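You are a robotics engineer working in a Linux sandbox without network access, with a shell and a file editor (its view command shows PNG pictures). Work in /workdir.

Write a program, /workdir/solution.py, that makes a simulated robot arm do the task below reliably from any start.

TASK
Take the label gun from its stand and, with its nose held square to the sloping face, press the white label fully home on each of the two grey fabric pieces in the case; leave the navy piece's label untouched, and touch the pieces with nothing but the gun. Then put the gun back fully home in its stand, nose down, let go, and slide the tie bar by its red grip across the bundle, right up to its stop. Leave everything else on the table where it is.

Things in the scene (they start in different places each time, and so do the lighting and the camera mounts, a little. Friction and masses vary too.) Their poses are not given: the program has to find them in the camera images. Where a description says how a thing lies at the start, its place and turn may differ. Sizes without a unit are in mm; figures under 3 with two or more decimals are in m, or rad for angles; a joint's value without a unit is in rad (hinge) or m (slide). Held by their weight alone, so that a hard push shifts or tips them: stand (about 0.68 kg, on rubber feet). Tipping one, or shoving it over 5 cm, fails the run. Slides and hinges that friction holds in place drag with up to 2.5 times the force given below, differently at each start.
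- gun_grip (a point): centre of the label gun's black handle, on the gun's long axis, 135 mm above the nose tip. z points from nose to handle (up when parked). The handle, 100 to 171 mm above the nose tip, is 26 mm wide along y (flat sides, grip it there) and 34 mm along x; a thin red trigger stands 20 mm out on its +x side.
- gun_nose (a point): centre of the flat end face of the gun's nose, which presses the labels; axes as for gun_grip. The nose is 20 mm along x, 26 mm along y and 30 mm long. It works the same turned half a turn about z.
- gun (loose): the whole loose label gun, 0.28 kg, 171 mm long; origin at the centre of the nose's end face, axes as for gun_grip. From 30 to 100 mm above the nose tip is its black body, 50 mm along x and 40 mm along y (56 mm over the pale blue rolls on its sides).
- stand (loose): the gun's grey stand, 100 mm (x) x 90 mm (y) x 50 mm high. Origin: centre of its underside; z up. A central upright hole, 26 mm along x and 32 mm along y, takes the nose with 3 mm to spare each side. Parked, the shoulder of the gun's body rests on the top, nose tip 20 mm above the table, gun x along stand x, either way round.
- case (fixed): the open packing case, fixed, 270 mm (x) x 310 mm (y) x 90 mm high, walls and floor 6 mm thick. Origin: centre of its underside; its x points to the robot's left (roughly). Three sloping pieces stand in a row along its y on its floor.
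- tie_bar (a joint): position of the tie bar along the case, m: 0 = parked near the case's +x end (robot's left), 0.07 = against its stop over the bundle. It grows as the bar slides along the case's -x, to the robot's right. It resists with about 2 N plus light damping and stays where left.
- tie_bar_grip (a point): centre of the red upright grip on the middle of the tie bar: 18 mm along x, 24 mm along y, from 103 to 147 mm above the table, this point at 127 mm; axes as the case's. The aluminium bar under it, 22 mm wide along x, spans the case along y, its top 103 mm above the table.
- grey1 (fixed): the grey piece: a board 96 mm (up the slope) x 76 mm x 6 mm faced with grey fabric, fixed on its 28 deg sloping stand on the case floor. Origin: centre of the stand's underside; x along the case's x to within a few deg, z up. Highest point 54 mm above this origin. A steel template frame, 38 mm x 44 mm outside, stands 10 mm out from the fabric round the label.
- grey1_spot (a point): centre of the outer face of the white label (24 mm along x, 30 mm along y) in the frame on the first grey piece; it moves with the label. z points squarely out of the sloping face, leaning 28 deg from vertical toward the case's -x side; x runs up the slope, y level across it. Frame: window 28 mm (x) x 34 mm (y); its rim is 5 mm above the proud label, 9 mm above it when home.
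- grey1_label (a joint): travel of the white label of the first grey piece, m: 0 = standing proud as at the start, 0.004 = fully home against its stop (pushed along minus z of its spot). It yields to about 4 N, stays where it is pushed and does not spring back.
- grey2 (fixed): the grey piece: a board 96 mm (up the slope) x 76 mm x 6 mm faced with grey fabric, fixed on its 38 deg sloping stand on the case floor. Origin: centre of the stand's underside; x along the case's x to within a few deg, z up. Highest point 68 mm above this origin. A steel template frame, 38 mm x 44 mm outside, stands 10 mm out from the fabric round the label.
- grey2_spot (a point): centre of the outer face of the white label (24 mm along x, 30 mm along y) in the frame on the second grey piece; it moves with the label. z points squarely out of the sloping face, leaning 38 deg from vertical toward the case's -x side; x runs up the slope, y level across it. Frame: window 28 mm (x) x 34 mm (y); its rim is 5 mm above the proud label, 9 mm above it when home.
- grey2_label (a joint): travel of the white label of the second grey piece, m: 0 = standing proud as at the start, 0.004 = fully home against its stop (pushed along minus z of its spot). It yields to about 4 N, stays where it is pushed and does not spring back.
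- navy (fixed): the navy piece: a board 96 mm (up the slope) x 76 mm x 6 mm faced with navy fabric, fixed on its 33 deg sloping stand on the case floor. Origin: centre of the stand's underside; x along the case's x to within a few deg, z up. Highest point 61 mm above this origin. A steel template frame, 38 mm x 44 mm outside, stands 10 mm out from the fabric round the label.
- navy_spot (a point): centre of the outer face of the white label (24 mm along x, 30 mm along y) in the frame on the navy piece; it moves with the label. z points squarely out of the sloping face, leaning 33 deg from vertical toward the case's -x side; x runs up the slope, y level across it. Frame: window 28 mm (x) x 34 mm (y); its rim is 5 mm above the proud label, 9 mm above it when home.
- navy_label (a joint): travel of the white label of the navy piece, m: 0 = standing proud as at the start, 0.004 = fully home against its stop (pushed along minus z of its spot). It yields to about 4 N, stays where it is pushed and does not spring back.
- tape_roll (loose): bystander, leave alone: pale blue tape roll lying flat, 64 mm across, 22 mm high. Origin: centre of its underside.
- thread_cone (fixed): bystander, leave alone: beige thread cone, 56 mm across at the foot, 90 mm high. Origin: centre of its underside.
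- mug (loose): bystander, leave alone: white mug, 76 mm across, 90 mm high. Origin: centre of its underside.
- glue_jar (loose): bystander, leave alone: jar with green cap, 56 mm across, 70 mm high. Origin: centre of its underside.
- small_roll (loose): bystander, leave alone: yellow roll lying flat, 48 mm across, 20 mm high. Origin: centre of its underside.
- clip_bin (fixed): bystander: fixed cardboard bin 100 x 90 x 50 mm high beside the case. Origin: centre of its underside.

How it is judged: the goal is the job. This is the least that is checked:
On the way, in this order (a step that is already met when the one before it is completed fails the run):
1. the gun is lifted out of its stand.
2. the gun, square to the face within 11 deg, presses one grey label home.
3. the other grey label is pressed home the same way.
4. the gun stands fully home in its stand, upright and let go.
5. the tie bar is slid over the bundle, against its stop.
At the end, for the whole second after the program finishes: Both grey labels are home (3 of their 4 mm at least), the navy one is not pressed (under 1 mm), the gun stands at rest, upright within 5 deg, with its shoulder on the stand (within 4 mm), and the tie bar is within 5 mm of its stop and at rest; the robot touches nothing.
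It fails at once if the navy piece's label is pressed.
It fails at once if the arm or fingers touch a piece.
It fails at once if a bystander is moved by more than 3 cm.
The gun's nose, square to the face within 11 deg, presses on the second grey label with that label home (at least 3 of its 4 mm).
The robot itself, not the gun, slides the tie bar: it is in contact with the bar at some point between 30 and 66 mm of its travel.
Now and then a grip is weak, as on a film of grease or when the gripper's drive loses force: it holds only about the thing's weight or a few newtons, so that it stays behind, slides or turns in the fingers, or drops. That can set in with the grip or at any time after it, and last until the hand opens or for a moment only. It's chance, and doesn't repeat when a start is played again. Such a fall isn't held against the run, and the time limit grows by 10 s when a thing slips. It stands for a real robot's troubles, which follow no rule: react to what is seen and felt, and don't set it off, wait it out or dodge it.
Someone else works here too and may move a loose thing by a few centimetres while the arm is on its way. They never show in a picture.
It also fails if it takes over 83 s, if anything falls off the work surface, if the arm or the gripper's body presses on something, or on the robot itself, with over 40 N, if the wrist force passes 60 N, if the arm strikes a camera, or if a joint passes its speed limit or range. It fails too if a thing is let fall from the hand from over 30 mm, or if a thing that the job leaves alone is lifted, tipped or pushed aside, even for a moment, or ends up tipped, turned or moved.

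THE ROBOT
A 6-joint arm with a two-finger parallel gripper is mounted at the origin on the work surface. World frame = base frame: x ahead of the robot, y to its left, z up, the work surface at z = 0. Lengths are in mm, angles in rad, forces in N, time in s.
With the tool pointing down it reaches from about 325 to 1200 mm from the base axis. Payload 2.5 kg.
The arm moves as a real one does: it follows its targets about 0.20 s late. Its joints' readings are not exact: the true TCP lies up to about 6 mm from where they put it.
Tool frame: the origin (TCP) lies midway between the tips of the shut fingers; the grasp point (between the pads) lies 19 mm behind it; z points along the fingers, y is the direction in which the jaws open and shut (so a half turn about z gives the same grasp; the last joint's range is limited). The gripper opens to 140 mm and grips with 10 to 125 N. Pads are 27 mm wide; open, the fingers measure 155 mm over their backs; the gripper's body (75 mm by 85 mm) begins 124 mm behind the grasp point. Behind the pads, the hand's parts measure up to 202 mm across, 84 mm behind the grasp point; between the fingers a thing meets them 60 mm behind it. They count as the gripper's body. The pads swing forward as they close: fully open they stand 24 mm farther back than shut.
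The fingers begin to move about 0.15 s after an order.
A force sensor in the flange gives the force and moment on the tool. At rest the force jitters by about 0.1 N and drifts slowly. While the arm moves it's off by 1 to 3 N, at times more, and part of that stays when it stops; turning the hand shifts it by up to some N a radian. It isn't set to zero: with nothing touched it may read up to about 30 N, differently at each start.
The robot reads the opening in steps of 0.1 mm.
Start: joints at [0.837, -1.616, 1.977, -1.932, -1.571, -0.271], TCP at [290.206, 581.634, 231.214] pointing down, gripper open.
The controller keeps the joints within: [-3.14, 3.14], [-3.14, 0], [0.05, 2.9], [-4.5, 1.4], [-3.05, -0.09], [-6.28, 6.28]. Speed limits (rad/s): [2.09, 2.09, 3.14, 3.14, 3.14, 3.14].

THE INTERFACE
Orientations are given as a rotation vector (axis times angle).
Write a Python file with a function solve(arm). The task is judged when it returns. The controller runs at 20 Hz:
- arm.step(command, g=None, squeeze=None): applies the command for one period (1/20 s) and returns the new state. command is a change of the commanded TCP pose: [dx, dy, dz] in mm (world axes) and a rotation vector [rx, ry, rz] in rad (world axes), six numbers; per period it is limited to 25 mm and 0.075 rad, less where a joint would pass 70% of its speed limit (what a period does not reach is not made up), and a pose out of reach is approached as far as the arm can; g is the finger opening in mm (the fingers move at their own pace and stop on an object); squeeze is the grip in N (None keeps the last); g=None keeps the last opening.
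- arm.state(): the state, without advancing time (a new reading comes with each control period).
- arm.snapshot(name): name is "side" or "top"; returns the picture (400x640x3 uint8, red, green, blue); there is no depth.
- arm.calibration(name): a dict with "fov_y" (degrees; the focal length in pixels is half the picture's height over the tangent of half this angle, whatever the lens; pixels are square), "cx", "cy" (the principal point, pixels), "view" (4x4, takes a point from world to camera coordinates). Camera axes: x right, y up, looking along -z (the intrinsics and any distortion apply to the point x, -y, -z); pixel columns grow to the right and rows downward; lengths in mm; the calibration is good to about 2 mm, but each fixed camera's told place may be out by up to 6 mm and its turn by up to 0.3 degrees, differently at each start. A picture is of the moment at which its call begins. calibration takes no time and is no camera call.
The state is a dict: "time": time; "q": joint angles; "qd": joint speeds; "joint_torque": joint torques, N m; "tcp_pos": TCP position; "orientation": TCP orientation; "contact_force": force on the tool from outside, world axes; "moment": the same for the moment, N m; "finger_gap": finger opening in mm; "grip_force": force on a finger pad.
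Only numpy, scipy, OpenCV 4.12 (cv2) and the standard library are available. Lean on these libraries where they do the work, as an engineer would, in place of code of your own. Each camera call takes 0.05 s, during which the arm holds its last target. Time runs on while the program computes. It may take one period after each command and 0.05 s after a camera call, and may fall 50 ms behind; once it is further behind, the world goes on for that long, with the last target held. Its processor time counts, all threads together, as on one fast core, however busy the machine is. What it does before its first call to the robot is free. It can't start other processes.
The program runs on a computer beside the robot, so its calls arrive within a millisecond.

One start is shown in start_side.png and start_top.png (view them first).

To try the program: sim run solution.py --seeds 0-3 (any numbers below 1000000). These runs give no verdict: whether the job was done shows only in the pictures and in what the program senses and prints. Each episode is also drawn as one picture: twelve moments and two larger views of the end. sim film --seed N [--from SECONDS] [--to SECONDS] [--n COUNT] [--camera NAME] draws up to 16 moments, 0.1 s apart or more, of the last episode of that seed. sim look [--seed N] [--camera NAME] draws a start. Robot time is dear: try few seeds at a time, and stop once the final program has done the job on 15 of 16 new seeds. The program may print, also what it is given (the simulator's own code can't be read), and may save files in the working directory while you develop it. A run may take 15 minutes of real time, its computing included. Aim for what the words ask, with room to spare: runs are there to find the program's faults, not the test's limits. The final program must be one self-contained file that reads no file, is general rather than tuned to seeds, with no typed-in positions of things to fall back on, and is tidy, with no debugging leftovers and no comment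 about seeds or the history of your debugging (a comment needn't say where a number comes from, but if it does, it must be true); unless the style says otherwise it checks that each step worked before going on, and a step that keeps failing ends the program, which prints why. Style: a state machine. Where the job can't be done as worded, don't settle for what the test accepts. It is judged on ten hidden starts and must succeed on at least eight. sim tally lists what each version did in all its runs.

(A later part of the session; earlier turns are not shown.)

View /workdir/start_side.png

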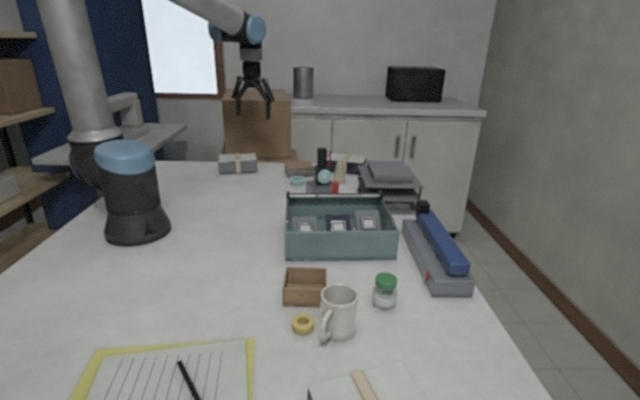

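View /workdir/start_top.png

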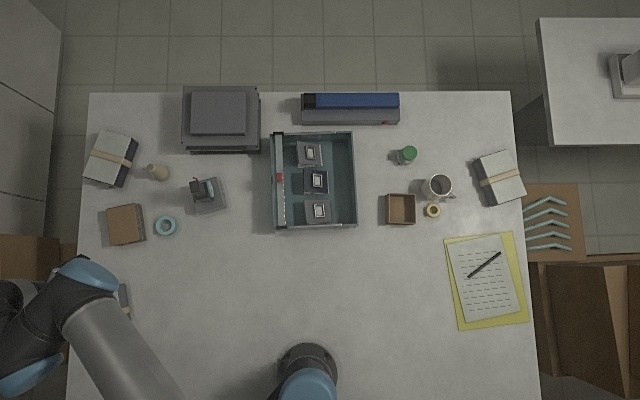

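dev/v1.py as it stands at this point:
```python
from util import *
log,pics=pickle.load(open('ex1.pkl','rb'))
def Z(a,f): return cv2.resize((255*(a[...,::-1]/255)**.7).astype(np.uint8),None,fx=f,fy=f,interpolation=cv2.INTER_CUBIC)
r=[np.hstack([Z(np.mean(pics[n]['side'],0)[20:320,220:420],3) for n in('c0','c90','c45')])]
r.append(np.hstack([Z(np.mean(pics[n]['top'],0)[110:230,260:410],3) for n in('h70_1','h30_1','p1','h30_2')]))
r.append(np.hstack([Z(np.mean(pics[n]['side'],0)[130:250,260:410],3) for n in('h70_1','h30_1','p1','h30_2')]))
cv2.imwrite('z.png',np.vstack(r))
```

```bash
cd /workdir/dev; python3 - <<'E'
s=open('ex1.py').read()
s=s.replace("def snap(n): pics[n]=dict(s=arm.state(),top=[arm.snapshot('top') for _ in range(2)],side=[arm.snapshot('side') for _ in range(2)])","def snap(n): pics[n]=dict(s=arm.state(),top=[arm.snapshot('top') for _ in range(2)],side=[arm.snapshot('side') for _ in range(2)])\n    def save(): pickle.dump((log,pics),open('/workdir/dev/ex1.pkl','wb'))")
s=s.replace("tag[0]='ins';guard(np.array([0,0,-1.]),55,20,6)","save();tag[0]='ins';move(up(6)@P@H,25);guard(np.array([0,0,-1.]),12,5,4)").replace("for ax in(0,1):","for ax in((0,1) if k==1 else ()):")
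open('ex1.py','w').write(s)
E
cd ..; sim run dev/ex1.py --seeds 4; cd dev; python3 v1.py; python3 - <<'E'
import pickle,numpy as np
np.set_printoptions(precision=2,suppress=True,linewidth=170)
log,pics=pickle.load(open('ex1.pkl','rb'))
last=None
for i,l in enumerate(log):
    t=l['tag']
    if t!=last: f0=np.mean([x['contact_force'] for x in log[i:i+3]],0);m0=np.mean([x['moment'] for x in log[i:i+3]],0);p0=l['tcp_pos'];last=t;R=l['cmd'][:3,:3]
    f=(l['contact_force']-f0)@R
    if t=='squeeze' or t=='close' and l['finger_gap']<42 or t[:3] in('pre','pro','ins','ope') and np.linalg.norm(f)>1.2 or t=='lift' and i%4==0: print(t,round(l['time'],2),(l['tcp_pos']-p0)@R,(l['tcp_pos']-l['cmd'][:3,3])@R,f,(l['moment']-m0)@R*10,round(l['finger_gap'],1),round(l['grip_force'],1))
E
```

View /workdir/dev/z.png

```text
seed 4: ran (62.17 s, 0.07 s of it while the program computed)
  peaks (forces smoothed over 0.04 s; joint_speed as a share of its limit): {'wrist_N': 35.12, 'joint_speed': 0.63}
seed 4 drawn, picture: /workdir/pics/film_15_4.png
1 run
close 5.1 [ 0.   -0.    0.02] [ 0.   -0.01 -0.01] [-0.03  0.08  0.12] [ 0.1  -0.17  0.13] 41.5 0.0
close 5.15 [0.01 0.01 0.03] [ 0.01  0.   -0.  ] [-0.06 -0.08 -0.11] [ 0.09 -0.12 -0.02] 40.8 0.0
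close 5.2 [0.03 0.01 0.02] [ 0.03  0.   -0.01] [ 0.08  0.13 -0.06] [0.07 0.02 0.  ] 40.1 0.0
close 5.25 [-0.    0.01  0.02] [-0.    0.   -0.01] [0.02 0.01 0.03] [ 0.03 -0.08  0.14] 39.4 0.0
close 5.3 [-0.   -0.01  0.02] [ 0.   -0.01 -0.01] [0.06 0.06 0.09] [ 0.03 -0.07 -0.02] 38.7 0.0
close 5.35 [0.   0.   0.02] [ 0.01 -0.01 -0.01] [ 0.21  0.19 -0.08] [-0.    0.   -0.03] 38.0 0.0
close 5.4 [ 0.   -0.01  0.01] [ 0.   -0.01 -0.02] [ 0.03 -0.    0.09] [ 0.05 -0.09  0.02] 37.3 0.0
close 5.45 [0.   0.02 0.04] [0.   0.01 0.01] [-0.07 -0.04  0.3 ] [-0.04 -0.   -0.06] 36.6 0.0
close 5.5 [0.01 0.01 0.02] [ 0.02  0.   -0.01] [ 0.12  0.18 -0.09] [-0.11 -0.1   0.07] 35.9 0.0
close 5.55 [0.01 0.01 0.02] [ 0.01  0.   -0.01] [ 0.02  0.06 -0.13] [ 0.4  -0.05 -0.12] 35.2 0.1
close 5.6 [ 0.04 -0.03 -0.01] [ 0.04 -0.04 -0.04] [ 0.   -0.9  -0.47] [ 2.22 -0.13 -0.06] 34.5 0.3
close 5.65 [ 0.04 -0.06 -0.03] [ 0.04 -0.07 -0.06] [ 0.24 -0.67 -0.32] [ 2.66  0.02 -0.04] 33.8 0.4
close 5.7 [ 0.06 -0.07 -0.06] [ 0.07 -0.08 -0.09] [ 0.05 -0.49 -0.58] [ 2.5   0.02 -0.  ] 33.1 0.3
close 5.75 [ 0.05 -0.06 -0.05] [ 0.05 -0.07 -0.08] [ 0.03 -0.46 -0.35] [ 2.03 -0.05  0.  ] 32.4 0.3
close 5.8 [ 0.06 -0.06 -0.05] [ 0.06 -0.07 -0.08] [ 0.07 -0.24 -0.32] [ 1.87  0.03 -0.04] 31.8 0.3
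close 5.85 [ 0.05 -0.07 -0.04] [ 0.05 -0.08 -0.08] [-0.09 -0.54 -0.49] [ 1.81  0.1  -0.02] 31.0 0.2
close 5.9 [ 0.06 -0.07 -0.05] [ 0.06 -0.07 -0.08] [ 0.2  -0.35 -0.5 ] [ 1.89  0.12 -0.09] 30.4 0.2
close 5.95 [ 0.06 -0.08 -0.06] [ 0.07 -0.09 -0.09] [-0.08 -0.45 -0.39] [ 1.96 -0.03  0.05] 29.6 0.3
close 6.0 [ 0.05 -0.07 -0.05] [ 0.05 -0.08 -0.08] [ 0.19 -0.54 -0.25] [ 2.01  0.13 -0.02] 29.0 0.3
close 6.05 [ 0.07 -0.08 -0.07] [ 0.07 -0.09 -0.1 ] [ 0.21 -0.98 -0.53] [ 3.96  0.22 -0.13] 28.3 1.2
close 6.1 [ 0.08 -0.12 -0.08] [ 0.08 -0.12 -0.11] [-0.14 -0.99  0.5 ] [ 3.27 -0.21 -0.03] 27.6 1.6
close 6.15 [ 0.03 -0.12 -0.05] [ 0.03 -0.13 -0.08] [-0.06 -0.47  1.01] [ 1.82 -0.96 -0.2 ] 26.9 1.6
close 6.2 [ 0.04 -0.12 -0.02] [ 0.04 -0.13 -0.05] [ 0.78 -1.48  0.61] [ 6.39  2.22 -0.13] 26.3 5.5
close 6.25 [ 0.05 -0.16 -0.04] [ 0.05 -0.17 -0.07] [ 0.69 -1.75  1.31] [ 9.29  2.83 -0.15] 26.0 9.8
close 6.3 [ 0.05 -0.17 -0.03] [ 0.05 -0.18 -0.06] [ 0.71 -1.92  1.07] [ 9.17  2.69 -0.18] 26.0 9.8
close 6.35 [ 0.05 -0.17 -0.04] [ 0.05 -0.18 -0.07] [ 0.6  -1.76  1.15] [ 9.21  2.59 -0.22] 26.0 9.8
close 6.4 [ 0.04 -0.17 -0.02] [ 0.05 -0.18 -0.05] [ 0.75 -1.77  0.84] [ 9.07  2.61 -0.2 ] 26.0 9.8
close 6.45 [ 0.06 -0.16 -0.04] [ 0.06 -0.16 -0.07] [ 0.85 -1.95  1.08] [ 9.1   2.69 -0.15] 26.0 9.8
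close 6.5 [ 0.05 -0.17 -0.04] [ 0.06 -0.18 -0.07] [ 0.69 -2.    1.16] [ 9.17  2.65 -0.15] 26.0 9.8
close 6.55 [ 0.05 -0.17 -0.04] [ 0.06 -0.18 -0.07] [ 0.73 -1.66  1.25] [ 9.15  2.58 -0.21] 26.0 9.8
close 6.6 [ 0.06 -0.17 -0.04] [ 0.06 -0.18 -0.07] [ 0.76 -2.02  0.94] [ 9.02  2.58 -0.22] 26.0 9.8
close 6.65 [ 0.04 -0.18 -0.04] [ 0.04 -0.19 -0.07] [ 0.74 -1.95  0.91] [ 9.24  2.67 -0.17] 26.0 9.8
close 6.7 [ 0.06 -0.19 -0.05] [ 0.06 -0.2  -0.08] [ 0.7  -1.81  1.07] [ 9.22  2.65 -0.19] 26.0 9.8
close 6.75 [ 0.04 -0.18 -0.03] [ 0.04 -0.19 -0.06] [ 0.73 -1.93  1.27] [ 9.23  2.74 -0.31] 26.0 9.8
close 6.8 [ 0.06 -0.18 -0.03] [ 0.06 -0.19 -0.06] [ 0.69 -1.99  0.93] [ 9.18  2.63 -0.08] 26.0 9.8
close 6.85 [ 0.06 -0.18 -0.02] [ 0.07 -0.19 -0.05] [ 0.6  -1.93  1.08] [ 9.11  2.62 -0.23] 26.0 9.8
squeeze 6.9 [0. 0. 0.] [ 0.14 -0.18 -0.2 ] [-0.02 -0.09 -0.13] [-0.33 -0.6  -0.11] 24.6 77.7
squeeze 6.95 [-0.02  0.02 -0.01] [ 0.11 -0.16 -0.21] [ 0.08 -0.02 -0.04] [0.11 0.28 0.11] 24.6 77.7
squeeze 7.0 [-0.04  0.01  0.01] [ 0.1  -0.17 -0.19] [-0.05  0.12  0.17] [0.22 0.31 0.  ] 24.6 77.7
squeeze 7.05 [-0.03  0.01 -0.01] [ 0.11 -0.17 -0.22] [-0.06 -0.14 -0.15] [0.13 0.36 0.06] 24.6 77.7
squeeze 7.1 [-0.04  0.02 -0.  ] [ 0.1  -0.16 -0.2 ] [ 0.01  0.19 -0.18] [0.22 0.25 0.02] 24.6 77.7
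squeeze 7.15 [-0.04 -0.01 -0.01] [ 0.1  -0.18 -0.21] [ 0.06  0.06 -0.19] [ 0.14  0.4  -0.13] 24.6 77.7
squeeze 7.2 [-0.04  0.01  0.01] [ 0.1  -0.17 -0.19] [ 0.08  0.04 -0.14] [ 0.25  0.34 -0.04] 24.6 77.7
squeeze 7.25 [-0.02  0.02 -0.02] [ 0.12 -0.16 -0.22] [ 0.01 -0.04 -0.03] [ 0.2   0.31 -0.04] 24.6 77.7
squeeze 7.3 [-0.03  0.02 -0.  ] [ 0.11 -0.16 -0.2 ] [ 0.18  0.01 -0.02] [0.21 0.38 0.  ] 24.6 77.7
squeeze 7.35 [-0.05  0.01  0.02] [ 0.09 -0.17 -0.18] [-0.02  0.02 -0.04] [ 0.3   0.33 -0.01] 24.6 77.7
lift 7.65 [-0.02  0.   -0.07] [ 0.07 -0.15  1.9 ] [-0.23  0.01 -0.62] [-0.47 -0.59 -0.09] 24.6 77.8
lift 7.85 [-0.43  0.16 -4.23] [-0.34  0.   12.85] [ 0.37 -0.58  3.97] [2.81 0.22 0.07] 24.6 77.9
lift 8.05 [ -0.29   0.17 -19.02] [-0.2   0.01 18.29] [0.33 0.91 2.97] [-2.53  0.13  0.11] 24.6 78.3
lift 8.25 [ -0.09   0.14 -37.04] [ 0.01 -0.02 12.22] [0.22 0.91 1.65] [-4.9   0.19  0.04] 24.6 78.4
lift 8.45 [ -0.08   0.14 -47.08] [ 0.02 -0.02  2.73] [-0.53  1.09  2.41] [-4.95  0.28  0.18] 24.6 78.4
lift 8.65 [ -0.19   0.19 -49.22] [-0.1   0.03  0.59] [0.2  1.32 2.83] [-5.06  0.39  0.09] 24.6 78.4
lift 9.05 [ -0.35   0.28 -50.41] [-0.26  0.13 10.3 ] [-0.53  1.3   3.23] [-5.01  0.37 -0.07] 24.6 78.4
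lift 9.25 [ -0.41   0.32 -67.01] [-0.31  0.16 37.4 ] [0.6  1.78 4.61] [-5.    0.08  0.15] 24.6 78.4
lift 9.45 [   0.25    0.01 -110.31] [ 0.35 -0.15 55.14] [0.25 0.94 3.34] [-5.03  0.38  0.09] 24.6 78.4
lift 9.65 [   0.82   -0.27 -167.96] [ 0.91 -0.42 52.56] [0.13 2.09 1.68] [-4.94  0.32  0.1 ] 24.6 78.4
lift 9.85 [   0.75   -0.22 -218.5 ] [ 0.84 -0.38 30.08] [-0.29  2.5   0.98] [-4.87  0.19  0.08] 24.6 78.4
press1 28.1 [-0.09  0.17 25.85] [-0.14  0.05 -2.04] [  0.3   -3.05 -12.05] [15.23  2.38 -0.55] 24.6 79.1
press1 28.15 [-0.14  0.38 25.94] [-0.19  0.26 -2.45] [  0.69  -4.85 -17.64] [23.24  5.1  -0.63] 24.6 79.4
press1 28.2 [-0.19  0.63 26.01] [-0.24  0.51 -2.39] [  0.51  -5.88 -23.41] [28.01  6.73 -0.71] 24.6 79.7
press1 28.25 [-0.21  0.84 26.07] [-0.26  0.71 -2.32] [  0.8   -5.5  -26.52] [28.21  8.01 -0.67] 24.6 80.2
press1 28.3 [-0.25  1.01 26.09] [-0.31  0.89 -2.31] [  0.9   -7.81 -30.83] [38.28 10.09 -0.93] 24.6 79.9
press1 28.35 [-0.24  1.1  26.12] [-0.29  0.97 -2.27] [  1.22  -7.87 -32.19] [39.23 10.87 -1.02] 24.6 79.9
press1 28.4 [-0.28  1.19 26.1 ] [-0.33  1.07 -2.29] [  1.27  -8.03 -33.33] [40.45 11.26 -0.93] 24.6 80.0
press1 28.45 [-0.27  1.24 26.13] [-0.32  1.12 -2.26] [  1.47  -8.23 -33.77] [41.02 11.42 -1.04] 24.6 80.0
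press1 28.7 [-0.29  1.29 26.13] [-0.34  1.17 -2.15] [  1.53  -8.91 -35.38] [44.43 12.42 -1.  ] 24.6 80.0
press1 28.75 [-0.3   1.27 26.14] [-0.35  1.15 -1.82] [  1.62  -8.7  -34.69] [43.71 12.28 -1.03] 24.6 80.0
press1 28.8 [-0.31  1.27 26.09] [-0.36  1.15 -1.37] [  1.34  -8.26 -32.73] [40.64 11.62 -0.97] 24.6 80.0
press1 28.85 [-0.32  1.21 26.04] [-0.37  1.09 -0.86] [  0.71  -7.09 -29.57] [35.71  9.68 -0.79] 24.6 80.0
press1 28.9 [-0.28  1.13 25.95] [-0.33  1.01 -0.37] [  0.75  -5.56 -24.57] [27.89  7.01 -0.69] 24.6 79.9
press1 28.95 [-0.24  0.97 25.92] [-0.29  0.84  0.09] [  0.34  -3.86 -18.81] [18.83  4.39 -0.69] 24.6 79.8
press1 29.0 [-0.18  0.82 25.85] [-0.24  0.7   0.34] [ -0.1   -1.6  -12.23] [ 8.57  1.73 -0.48] 24.6 79.6
press1 29.05 [-0.13  0.67 25.78] [-0.18  0.55  0.39] [-0.26  0.1  -7.01] [-0.18 -0.36 -0.03] 24.6 79.2
press1 29.1 [-0.1   0.55 25.7 ] [-0.15  0.42  0.31] [ 0.04  1.11 -3.29] [-4.01 -1.    0.16] 24.6 79.0
press1 29.15 [-0.07  0.37 25.67] [-0.12  0.25  0.28] [ 0.22  0.75 -1.46] [-2.81 -0.35  0.1 ] 24.6 78.8
probe101 29.6 [ 0.5  -0.26 -0.08] [-0.86 -0.13  0.18] [-0.12 -0.23  1.2 ] [1.29 0.03 0.07] 24.6 78.3
probe101 29.65 [ 0.68 -0.25 -0.09] [-0.92 -0.12  0.17] [ 0.12 -0.22  1.37] [ 1.31 -0.    0.03] 24.6 78.3
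probe101 29.75 [ 1.14 -0.26 -0.09] [-0.96 -0.13  0.16] [-0.46 -0.12  1.12] [ 1.19 -0.   -0.01] 24.6 78.3
probe101 29.8 [ 1.36 -0.27 -0.09] [-0.99 -0.14  0.16] [-0.27  0.07  1.23] [ 1.41  0.01 -0.03] 24.6 78.3
probe101 30.2 [ 3.35 -0.27 -0.09] [-1.   -0.14  0.16] [-0.32 -0.23  1.2 ] [ 1.26 -0.01 -0.09] 24.6 78.3
probe101 30.25 [ 3.61 -0.26 -0.09] [-1.   -0.13  0.16] [-0.16 -0.22  1.31] [ 1.16 -0.08  0.02] 24.6 78.3
probe101 30.3 [ 3.82 -0.26 -0.1 ] [-1.03 -0.13  0.16] [-0.08 -0.05  1.23] [ 1.1   0.12 -0.16] 24.6 78.3
probe101 30.35 [ 4.09 -0.26 -0.1 ] [-1.01 -0.13  0.16] [-0.11 -0.08  1.45] [ 1.27  0.04 -0.02] 24.6 78.3
probe101 30.4 [ 4.34 -0.28 -0.08] [-1.01 -0.15  0.18] [-0.23 -0.17  1.49] [ 1.31 -0.02  0.02] 24.6 78.3
probe101 30.45 [ 4.59 -0.26 -0.1 ] [-1.01 -0.13  0.16] [-0.25  0.08  1.57] [ 1.15  0.03 -0.  ] 24.6 78.3
probe101 30.5 [ 4.85 -0.26 -0.09] [-1.   -0.13  0.17] [-0.18 -0.19  1.49] [ 1.3   0.22 -0.  ] 24.6 78.3
probe101 30.55 [ 5.09 -0.27 -0.1 ] [-1.01 -0.13  0.16] [-0.12 -0.32  1.37] [ 1.3   0.18 -0.05] 24.6 78.3
probe101 30.6 [ 5.33 -0.27 -0.1 ] [-1.02 -0.14  0.16] [0.08 0.01 1.22] [1.35 0.07 0.  ] 24.6 78.3
probe101 30.65 [ 5.6  -0.27 -0.1 ] [-1.01 -0.14  0.16] [ 0.09 -0.18  1.3 ] [1.32 0.12 0.03] 24.6 78.3
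probe101 30.7 [ 5.84 -0.28 -0.09] [-1.01 -0.15  0.17] [ 0.14 -0.3   1.41] [ 1.18  0.06 -0.  ] 24.6 78.3
probe101 30.85 [ 6.6  -0.26 -0.09] [-1.   -0.13  0.16] [ 0.01 -0.32  1.35] [1.27 0.04 0.01] 24.6 78.3
probe101 30.9 [ 6.84 -0.26 -0.1 ] [-1.01 -0.13  0.15] [-0.02 -0.22  1.18] [ 1.29 -0.1  -0.01] 24.6 78.3
probe101 30.95 [ 7.1  -0.28 -0.09] [-1.01 -0.15  0.16] [0.12 0.09 1.33] [1.35 0.01 0.05] 24.6 78.3
probe101 31.0 [ 7.33 -0.26 -0.11] [-1.02 -0.13  0.15] [-0.4  -0.56  1.33] [ 1.32 -0.13  0.07] 24.6 78.3
probe101 31.05 [ 7.61 -0.26 -0.1 ] [-0.99 -0.13  0.16] [-0.4  -0.04  1.29] [ 1.32 -0.17 -0.07] 24.6 78.3
probe101 31.1 [ 7.83 -0.26 -0.1 ] [-1.02 -0.13  0.16] [-0.24  0.07  1.28] [ 1.28 -0.01 -0.06] 24.6 78.3
probe101 31.3 [ 8.82 -0.26 -0.1 ] [-1.03 -0.13  0.16] [-0.33 -0.14  1.15] [ 1.27 -0.09  0.02] 24.6 78.3
probe101 31.4 [ 9.34 -0.25 -0.1 ] [-0.76 -0.12  0.16] [-0.64 -0.28  1.15] [ 1.11 -0.25  0.04] 24.6 78.3
probe101 31.45 [ 9.57 -0.26 -0.09] [-0.53 -0.13  0.17] [-0.3  -0.52  1.08] [ 1.23 -0.13  0.07] 24.6 78.3
press2 47.85 [-0.07  0.07 25.  ] [-0.1  -0.01 -1.95] [-0.13 -1.65 -9.38] [ 9.04  1.53 -0.38] 24.6 79.2
press2 47.9 [-0.2   0.23 25.1 ] [-0.23  0.15 -2.34] [  0.83  -4.37 -16.93] [20.31  7.15 -0.67] 24.6 79.5
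press2 47.95 [-0.3   0.41 25.17] [-0.33  0.33 -2.27] [  2.17  -6.77 -24.36] [31.78 13.44 -1.03] 24.6 79.8
press2 48.0 [-0.39  0.63 25.24] [-0.42  0.55 -2.21] [  1.85  -6.37 -27.74] [30.61 13.76 -0.94] 24.6 80.2
press2 48.05 [-0.46  0.76 25.26] [-0.49  0.68 -2.19] [  3.05  -7.98 -32.02] [37.8  18.17 -1.04] 24.6 80.3
press2 48.1 [-0.49  0.85 25.28] [-0.52  0.77 -2.17] [  2.67  -6.45 -31.93] [30.53 17.15 -0.75] 24.6 80.8
press2 48.15 [-0.53  1.02 25.28] [-0.56  0.94 -2.16] [  2.21  -7.22 -32.63] [32.88 16.16 -0.94] 24.6 80.8
press2 48.2 [-0.55  1.04 25.31] [-0.58  0.97 -2.14] [  2.27  -7.61 -34.03] [35.21 17.48 -0.9 ] 24.6 80.7
press2 48.45 [-0.58  1.1  25.31] [-0.61  1.02 -2.02] [  2.68  -7.79 -35.46] [38.12 19.54 -1.09] 24.6 80.6
press2 48.5 [-0.57  1.08 25.31] [-0.61  1.   -1.69] [  2.59  -7.92 -35.2 ] [37.59 19.36 -1.02] 24.6 80.6
press2 48.55 [-0.59  1.07 25.28] [-0.62  0.99 -1.24] [  2.63  -7.35 -33.13] [35.11 18.27 -0.85] 24.6 80.6
press2 48.6 [-0.57  1.03 25.21] [-0.6   0.96 -0.74] [  2.26  -6.54 -29.77] [30.53 15.84 -0.77] 24.6 80.6
press2 48.65 [-0.48  0.93 25.15] [-0.51  0.85 -0.22] [  1.63  -5.21 -24.49] [24.15 12.13 -0.79] 24.6 80.3
press2 48.7 [-0.43  0.82 25.1 ] [-0.46  0.74  0.22] [  0.54  -3.59 -18.26] [15.95  7.94 -0.59] 24.6 80.0
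press2 48.75 [-0.35  0.68 24.99] [-0.38  0.61  0.44] [ -0.11  -1.42 -11.54] [ 7.19  3.49 -0.24] 24.6 79.7
press2 48.8 [-0.26  0.54 24.91] [-0.29  0.46  0.47] [-0.24  0.01 -5.94] [-0.35  0.26  0.15] 24.6 79.2
press2 48.85 [-0.17  0.42 24.83] [-0.2   0.35  0.39] [-0.45  1.12 -2.36] [-3.08 -1.23  0.29] 24.6 79.0
press2 49.0 [-0.01 -0.01 24.51] [-0.05 -0.08  7.2 ] [-0.02  0.62  1.27] [0.04 0.01 0.02] 24.6 78.3
press2 49.05 [ 0.02 -0.11 23.44] [-0.01 -0.19 14.65] [0.   0.4  2.17] [ 0.05 -0.01 -0.1 ] 24.6 78.3
press2 49.1 [ 0.06 -0.2  20.86] [ 0.03 -0.28 23.31] [-0.04  0.41  3.43] [0.11 0.11 0.  ] 24.6 78.3
press2 49.15 [ 0.07 -0.23 16.25] [ 0.04 -0.31 31.98] [ 0.2  -0.45  2.94] [ 0.06 -0.03 -0.  ] 24.6 78.3
press2 49.2 [ 0.01 -0.18  9.39] [-0.02 -0.25 39.69] [0.16 0.18 2.47] [ 0.1   0.01 -0.05] 24.6 78.3
press2 49.25 [-0.07 -0.05  0.36] [-0.1  -0.12 45.67] [-0.34 -0.93  2.32] [0.24 0.07 0.03] 24.6 78.3
press2 49.3 [ -0.19   0.13 -10.52] [-0.22  0.06 49.36] [-0.61  0.26  2.19] [0.12 0.06 0.02] 24.6 78.3
press2 49.45 [ -0.52   0.67 -48.69] [-0.55  0.59 44.23] [ 0.62 -0.12 -1.32] [-0.14 -0.01 -0.11] 24.6 78.3
press2 49.5 [ -0.54   0.75 -61.02] [-0.57  0.68 37.23] [-0.34  1.35  0.32] [ 0.03 -0.02 -0.09] 24.6 78.3
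press2 49.55 [ -0.55   0.78 -71.91] [-0.58  0.71 28.15] [-0.9   2.02 -0.03] [0.04 0.2  0.  ] 24.6 78.3
ins 55.92 [ 0.05 -0.07 24.7 ] [-0.11 -0.02 -4.37] [-0.11 -1.04 -1.12] [ 3.34  0.03 -0.03] 24.6 78.3
ins 56.02 [ 0.03 -0.09 27.08] [-0.13 -0.04 -4.11] [-0.03 -1.09 -0.96] [3.76 0.   0.08] 24.6 78.3
ins 56.07 [ 0.06 -0.09 28.19] [-0.11 -0.04 -3.98] [ 0.41 -1.15 -0.54] [3.99 0.04 0.1 ] 24.6 78.3
ins 56.12 [ 0.06 -0.09 29.29] [-0.11 -0.03 -3.81] [ 0.53 -1.28 -0.95] [ 4.24  0.08 -0.01] 24.6 78.3
ins 56.17 [ 0.04 -0.1  30.37] [-0.12 -0.04 -3.61] [ 0.18 -1.55 -0.95] [4.46 0.15 0.09] 24.6 78.3
ins 56.27 [ 0.05 -0.11 32.33] [-0.11 -0.06 -3.2 ] [ 0.29 -1.02 -0.62] [ 4.63 -0.01  0.  ] 24.6 78.3
ins 56.37 [ 0.05 -0.11 34.09] [-0.11 -0.06 -2.72] [ 0.2  -1.52 -0.28] [4.91 0.04 0.06] 24.6 78.3
ins 56.42 [ 0.05 -0.13 34.86] [-0.11 -0.07 -2.47] [ 0.45 -1.06 -0.44] [ 5.1   0.14 -0.04] 24.6 78.3
ins 56.47 [ 0.06 -0.12 35.56] [-0.1  -0.07 -2.22] [ 0.57 -1.18 -0.4 ] [5.32 0.14 0.05] 24.6 78.3
ins 56.52 [ 0.06 -0.12 36.23] [-0.1  -0.07 -1.93] [ 0.18 -1.32 -0.66] [5.33 0.18 0.1 ] 24.6 78.3
ins 56.57 [ 0.07 -0.11 36.82] [-0.1  -0.05 -1.63] [ 0.25 -1.1  -0.76] [ 5.32  0.16 -0.04] 24.6 78.3
ins 56.62 [ 0.07 -0.12 37.3 ] [-0.09 -0.07 -1.35] [ 0.31 -1.11 -0.95] [ 5.53  0.14 -0.09] 24.6 78.2
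ins 56.67 [ 0.04 -0.13 37.74] [-0.12 -0.07 -1.03] [ 0.1  -0.89 -0.83] [ 5.59  0.02 -0.02] 24.6 78.2
ins 56.72 [ 0.05 -0.13 38.11] [-0.11 -0.07 -0.71] [ 0.31 -1.08 -0.45] [ 5.62  0.11 -0.07] 24.6 78.2
ins 56.77 [ 0.06 -0.13 38.35] [-0.11 -0.07 -0.47] [ 0.69 -1.05 -0.7 ] [ 5.59  0.21 -0.  ] 24.6 78.2
ins 56.82 [ 0.05 -0.12 38.54] [-0.12 -0.06 -0.27] [ 0.13 -1.17 -0.69] [5.64 0.04 0.04] 24.6 78.2
ins 56.87 [ 0.06 -0.14 38.68] [-0.1  -0.08 -0.14] [ 0.07 -1.27 -0.87] [ 5.64  0.   -0.04] 24.6 78.2
ins 56.92 [ 0.06 -0.14 38.74] [-0.1  -0.08 -0.07] [ 0.23 -1.05 -0.83] [ 5.54  0.07 -0.08] 24.6 78.2
ins 56.97 [ 0.07 -0.15 38.79] [-0.1  -0.1  -0.03] [ 0.48 -1.08 -0.67] [ 5.62 -0.02  0.02] 24.6 78.2
ins 57.02 [ 0.07 -0.14 38.84] [-0.1  -0.08  0.02] [ 0.29 -1.08 -0.67] [ 5.64  0.12 -0.04] 24.6 78.2
ins 57.07 [ 0.07 -0.14 38.86] [-0.09 -0.09  0.05] [ 0.3  -1.05 -0.62] [5.54 0.05 0.02] 24.6 78.2
ins 57.12 [ 0.06 -0.15 38.88] [-0.1  -0.09  0.06] [ 0.27 -1.33 -1.07] [5.59 0.   0.11] 24.6 78.2
ins 57.17 [ 0.07 -0.14 38.88] [-0.09 -0.09  0.06] [ 0.41 -1.15 -1.01] [ 5.52 -0.15 -0.03] 24.6 78.2
ins 57.22 [ 0.07 -0.13 38.9 ] [-0.09 -0.07  0.08] [ 0.12 -1.12 -1.08] [ 5.48 -0.16 -0.02] 24.6 78.2
ins 57.27 [ 0.08 -0.13 38.89] [-0.08 -0.07  0.07] [ 0.29 -1.09 -0.81] [ 5.46 -0.18 -0.02] 24.6 78.2
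ins 57.32 [ 0.07 -0.14 38.89] [-0.09 -0.09  0.07] [ 0.32 -1.21 -0.87] [ 5.42 -0.12 -0.04] 24.6 78.2
ins 57.37 [ 0.09 -0.14 38.88] [-0.07 -0.08 -0.19] [-0.06 -1.02 -0.77] [ 5.47 -0.25  0.12] 24.6 78.2
ins 57.42 [ 0.08 -0.15 38.92] [-0.09 -0.1  -0.4 ] [ 0.24 -1.28 -0.66] [ 5.57 -0.16  0.07] 24.6 78.2
ins 57.47 [ 0.06 -0.14 39.01] [-0.1  -0.09 -0.56] [ 0.38 -1.24 -0.7 ] [ 5.4  -0.13 -0.03] 24.6 78.2
ins 57.52 [ 0.09 -0.15 39.13] [-0.07 -0.09 -0.68] [ 0.21 -1.05 -1.21] [ 5.49 -0.01 -0.03] 24.6 78.2
ins 57.57 [ 0.07 -0.14 39.34] [-0.1  -0.08 -0.73] [ 0.21 -1.43 -0.72] [5.64 0.07 0.1 ] 24.6 78.2
ins 57.62 [ 0.08 -0.15 39.52] [-0.08 -0.09 -0.8 ] [ 0.19 -1.22 -0.82] [5.73 0.09 0.02] 24.6 78.2
ins 57.67 [ 0.08 -0.13 39.75] [-0.09 -0.08 -0.81] [-0.02 -1.31 -0.76] [5.75 0.08 0.02] 24.6 78.3
ins 57.72 [ 0.08 -0.15 39.97] [-0.08 -0.1  -0.85] [ 0.2  -1.68 -0.95] [ 5.84  0.14 -0.02] 24.6 78.2
ins 57.77 [ 0.08 -0.15 40.22] [-0.08 -0.09 -0.85] [ 0.26 -1.3  -1.09] [5.91 0.09 0.07] 24.6 78.2
ins 57.82 [ 0.07 -0.15 40.46] [-0.09 -0.09 -0.86] [ 0.63 -1.59 -0.82] [5.91 0.11 0.04] 24.6 78.2
ins 57.87 [ 0.07 -0.16 40.69] [-0.09 -0.1  -0.88] [ 0.34 -1.44 -1.24] [6.02 0.12 0.06] 24.6 78.2
ins 57.92 [ 0.09 -0.15 40.94] [-0.08 -0.09 -0.88] [ 0.63 -1.35 -1.29] [ 6.02  0.16 -0.03] 24.6 78.2
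ins 57.97 [ 0.09 -0.15 41.19] [-0.07 -0.09 -0.88] [ 0.43 -1.25 -1.35] [5.98 0.11 0.05] 24.6 78.2
ins 58.02 [ 0.08 -0.15 41.44] [-0.08 -0.09 -0.88] [ 0.3  -1.6  -1.34] [6.13 0.11 0.02] 24.6 78.2
ins 58.07 [ 0.08 -0.15 41.69] [-0.08 -0.1  -0.88] [-0.02 -1.62 -1.2 ] [6.16 0.   0.15] 24.6 78.2
ins 58.12 [ 0.08 -0.16 41.93] [-0.08 -0.1  -0.89] [ 0.13 -1.24 -1.15] [6.3  0.13 0.09] 24.6 78.2
ins 58.17 [ 0.08 -0.15 42.19] [-0.08 -0.09 -0.88] [ 0.02 -1.38 -0.98] [6.25 0.08 0.08] 24.6 78.2
ins 58.22 [ 0.1  -0.16 42.42] [-0.07 -0.11 -0.9 ] [-0.01 -1.32 -1.33] [ 6.43 -0.03  0.25] 24.6 78.2
ins 58.27 [ 0.08 -0.16 42.68] [-0.08 -0.1  -0.89] [ 0.12 -1.24 -1.16] [ 6.3  -0.04  0.1 ] 24.6 78.2
ins 58.32 [ 0.08 -0.16 42.93] [-0.08 -0.1  -0.89] [ 0.41 -1.12 -1.13] [6.3  0.02 0.07] 24.6 78.2
ins 58.37 [ 0.09 -0.15 43.18] [-0.08 -0.09 -0.89] [ 0.02 -1.13 -1.1 ] [ 6.32 -0.06  0.11] 24.6 78.2
ins 58.42 [ 0.1  -0.15 43.42] [-0.06 -0.1  -0.9 ] [ 0.17 -1.04 -1.16] [ 6.45  0.03 -0.03] 24.6 78.2
ins 58.47 [ 0.08 -0.15 43.68] [-0.08 -0.09 -0.88] [ 0.06 -1.3  -1.07] [ 6.55  0.05 -0.04] 24.6 78.2
ins 58.52 [ 0.09 -0.16 43.92] [-0.08 -0.11 -0.89] [ 0.5  -1.38 -1.35] [6.47 0.08 0.09] 24.6 78.2
ins 58.57 [ 0.1  -0.17 44.16] [-0.06 -0.11 -0.91] [ 0.63 -1.34 -1.18] [6.61 0.13 0.07] 24.6 78.2
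ins 58.62 [ 0.08 -0.16 44.43] [-0.09 -0.11 -0.89] [ 0.23 -1.18 -1.23] [6.72 0.07 0.07] 24.6 78.2
ins 58.67 [ 0.14 -0.19 44.61] [-0.02 -0.13 -0.96] [-1.21 -1.38 -5.62] [ 4.22 -4.38  0.21] 24.6 78.9
ins 58.72 [ 0.25 -0.24 44.67] [ 0.09 -0.18 -0.9 ] [-2.3  -1.13 -9.37] [ 1.77 -9.74  0.39] 24.6 79.4
ins 58.77 [ 0.34 -0.3  44.7 ] [ 0.17 -0.24 -0.87] [ -3.47  -0.31 -11.77] [ -0.39 -13.84   0.59] 24.6 79.8
ins 58.82 [ 0.41 -0.31 44.73] [ 0.24 -0.25 -0.84] [ -4.15  -0.29 -13.8 ] [ -1.81 -16.59   0.67] 24.6 80.0
ins 58.87 [ 0.45 -0.36 44.73] [ 0.28 -0.31 -0.84] [ -4.82   0.05 -14.59] [ -2.85 -18.38   0.71] 24.6 80.2
ins 58.92 [ 0.47 -0.36 44.75] [ 0.31 -0.3  -0.82] [ -5.12  -0.13 -15.46] [ -3.53 -19.52   0.7 ] 24.6 80.2
ins 58.97 [ 0.48 -0.36 44.75] [ 0.32 -0.31 -0.82] [ -4.99   0.53 -16.02] [ -3.97 -20.12   0.84] 24.6 80.3
open 59.17 [-0.15  0.16  0.39] [ 0.19 -0.16 -0.41] [ 5.25 -0.48 13.77] [ 4.28 20.92 -0.72] 34.5 0.0
open 59.22 [-0.31  0.28  0.67] [ 0.03 -0.04 -0.13] [ 4.97 -0.69 13.96] [ 4.28 20.87 -0.63] 47.0 0.0
open 59.27 [-0.35  0.29  0.76] [-0.01 -0.03 -0.04] [ 5.31 -0.69 13.54] [ 4.39 20.85 -0.67] 59.4 0.0
open 59.32 [-0.34  0.3   0.78] [-0.   -0.02 -0.02] [ 5.46 -0.71 13.49] [ 4.41 20.88 -0.65] 69.2 0.0
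open 59.37 [-0.34  0.31  0.78] [ 0.   -0.01 -0.02] [ 5.35 -0.43 13.72] [ 4.34 20.89 -0.71] 70.0 0.0
open 59.42 [-0.32  0.31  0.78] [ 0.02 -0.01 -0.02] [ 5.32 -0.49 13.79] [ 4.4  20.99 -0.7 ] 70.0 0.0
open 59.47 [-0.35  0.31  0.81] [-0.02 -0.01  0.01] [ 5.49 -0.67 13.75] [ 4.38 20.82 -0.67] 70.0 0.0
open 59.52 [-0.33  0.31  0.78] [ 0.01 -0.01 -0.02] [ 5.5  -0.49 13.78] [ 4.45 20.78 -0.7 ] 70.0 0.0
open 59.57 [-0.34  0.32  0.81] [-0.   -0.    0.01] [ 5.3  -0.56 13.6 ] [ 4.24 20.89 -0.65] 70.0 0.0
open 59.62 [-0.35  0.32  0.8 ] [-0.01 -0.    0.  ] [ 5.5  -0.65 13.65] [ 4.37 20.88 -0.84] 70.0 0.0
open 59.67 [-0.33  0.31  0.79] [ 0.01 -0.01 -0.01] [ 5.32 -0.72 13.45] [ 4.41 20.92 -0.67] 70.0 0.0
open 59.72 [-0.34  0.31  0.8 ] [-0.   -0.01  0.  ] [ 5.14 -0.52 13.63] [ 4.35 20.99 -0.73] 70.0 0.0
open 59.77 [-0.34  0.31  0.77] [ 0.   -0.01  2.21] [ 5.58 -0.73 13.74] [ 4.36 20.89 -0.65] 70.0 0.0
open 59.82 [-0.42  0.36  0.54] [-0.09  0.04  8.53] [ 5.4  -0.52 14.29] [ 4.36 20.84 -0.68] 70.0 0.0
open 59.87 [-0.51  0.39 -0.7 ] [-0.17  0.07 17.62] [ 5.39 -0.15 15.5 ] [ 4.43 20.98 -0.71] 70.0 0.0
open 59.92 [-0.61  0.46 -3.76] [-0.27  0.14 27.81] [ 6.05 -0.18 16.11] [ 4.35 21.05 -0.78] 70.0 0.0
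open 59.97 [-0.65  0.47 -9.24] [-0.31  0.15 37.45] [ 5.29 -0.17 16.67] [ 4.34 20.98 -0.75] 70.0 0.0
open 60.02 [ -0.56   0.44 -17.27] [-0.22  0.12 45.18] [ 5.72  0.51 16.47] [ 4.38 21.05 -0.75] 70.0 0.0
open 60.07 [ -0.34   0.34 -27.66] [ 0.    0.02 49.91] [ 5.64 -0.01 15.98] [ 4.51 21.02 -0.63] 70.0 0.0
open 60.12 [ -0.06   0.2  -39.78] [ 0.28 -0.12 51.05] [ 5.42 -0.26 16.22] [ 4.35 21.07 -0.73] 70.0 0.0
open 60.17 [  0.22   0.07 -52.8 ] [ 0.56 -0.25 48.36] [ 5.29 -0.89 14.23] [ 4.46 21.06 -0.78] 70.0 0.0
open 60.22 [  0.46  -0.05 -65.85] [ 0.8  -0.37 41.85] [ 4.58 -0.7  13.95] [ 4.53 21.19 -0.66] 70.0 0.0
open 60.27 [  0.61  -0.11 -77.86] [ 0.94 -0.43 32.09] [ 5.46 -0.43 13.59] [ 4.46 21.14 -0.74] 70.0 0.0
open 60.32 [  0.64  -0.15 -87.94] [ 0.98 -0.47 22.01] [ 5.56 -0.31 12.5 ] [ 4.43 21.05 -0.82] 70.0 0.0
open 60.37 [  0.59  -0.13 -95.55] [ 0.93 -0.45 14.4 ] [ 4.94 -0.23 13.76] [ 4.24 20.95 -0.73] 70.0 0.0
open 60.42 [   0.42   -0.05 -100.74] [ 0.76 -0.37  9.21] [ 5.86 -0.62 13.58] [ 4.3  21.03 -0.71] 70.0 0.0
open 60.47 [   0.24    0.04 -104.13] [ 0.57 -0.28  5.82] [ 4.78 -0.29 13.5 ] [ 4.39 20.95 -0.78] 70.0 0.0
open 60.52 [   0.08    0.12 -106.3 ] [ 0.42 -0.2   3.65] [ 5.25 -0.23 13.84] [ 4.22 20.94 -0.76] 70.0 0.0
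open 60.57 [  -0.07    0.18 -107.65] [ 0.27 -0.14  2.3 ] [ 4.95 -0.02 14.23] [ 4.34 20.96 -0.83] 70.0 0.0
open 60.62 [  -0.17    0.23 -108.52] [ 0.17 -0.09  1.43] [ 5.12 -0.45 14.67] [ 4.31 20.95 -0.78] 70.0 0.0
open 60.67 [  -0.2     0.25 -109.08] [ 0.14 -0.07  0.87] [ 5.48 -0.55 14.46] [ 4.45 20.99 -0.86] 70.0 0.0
```

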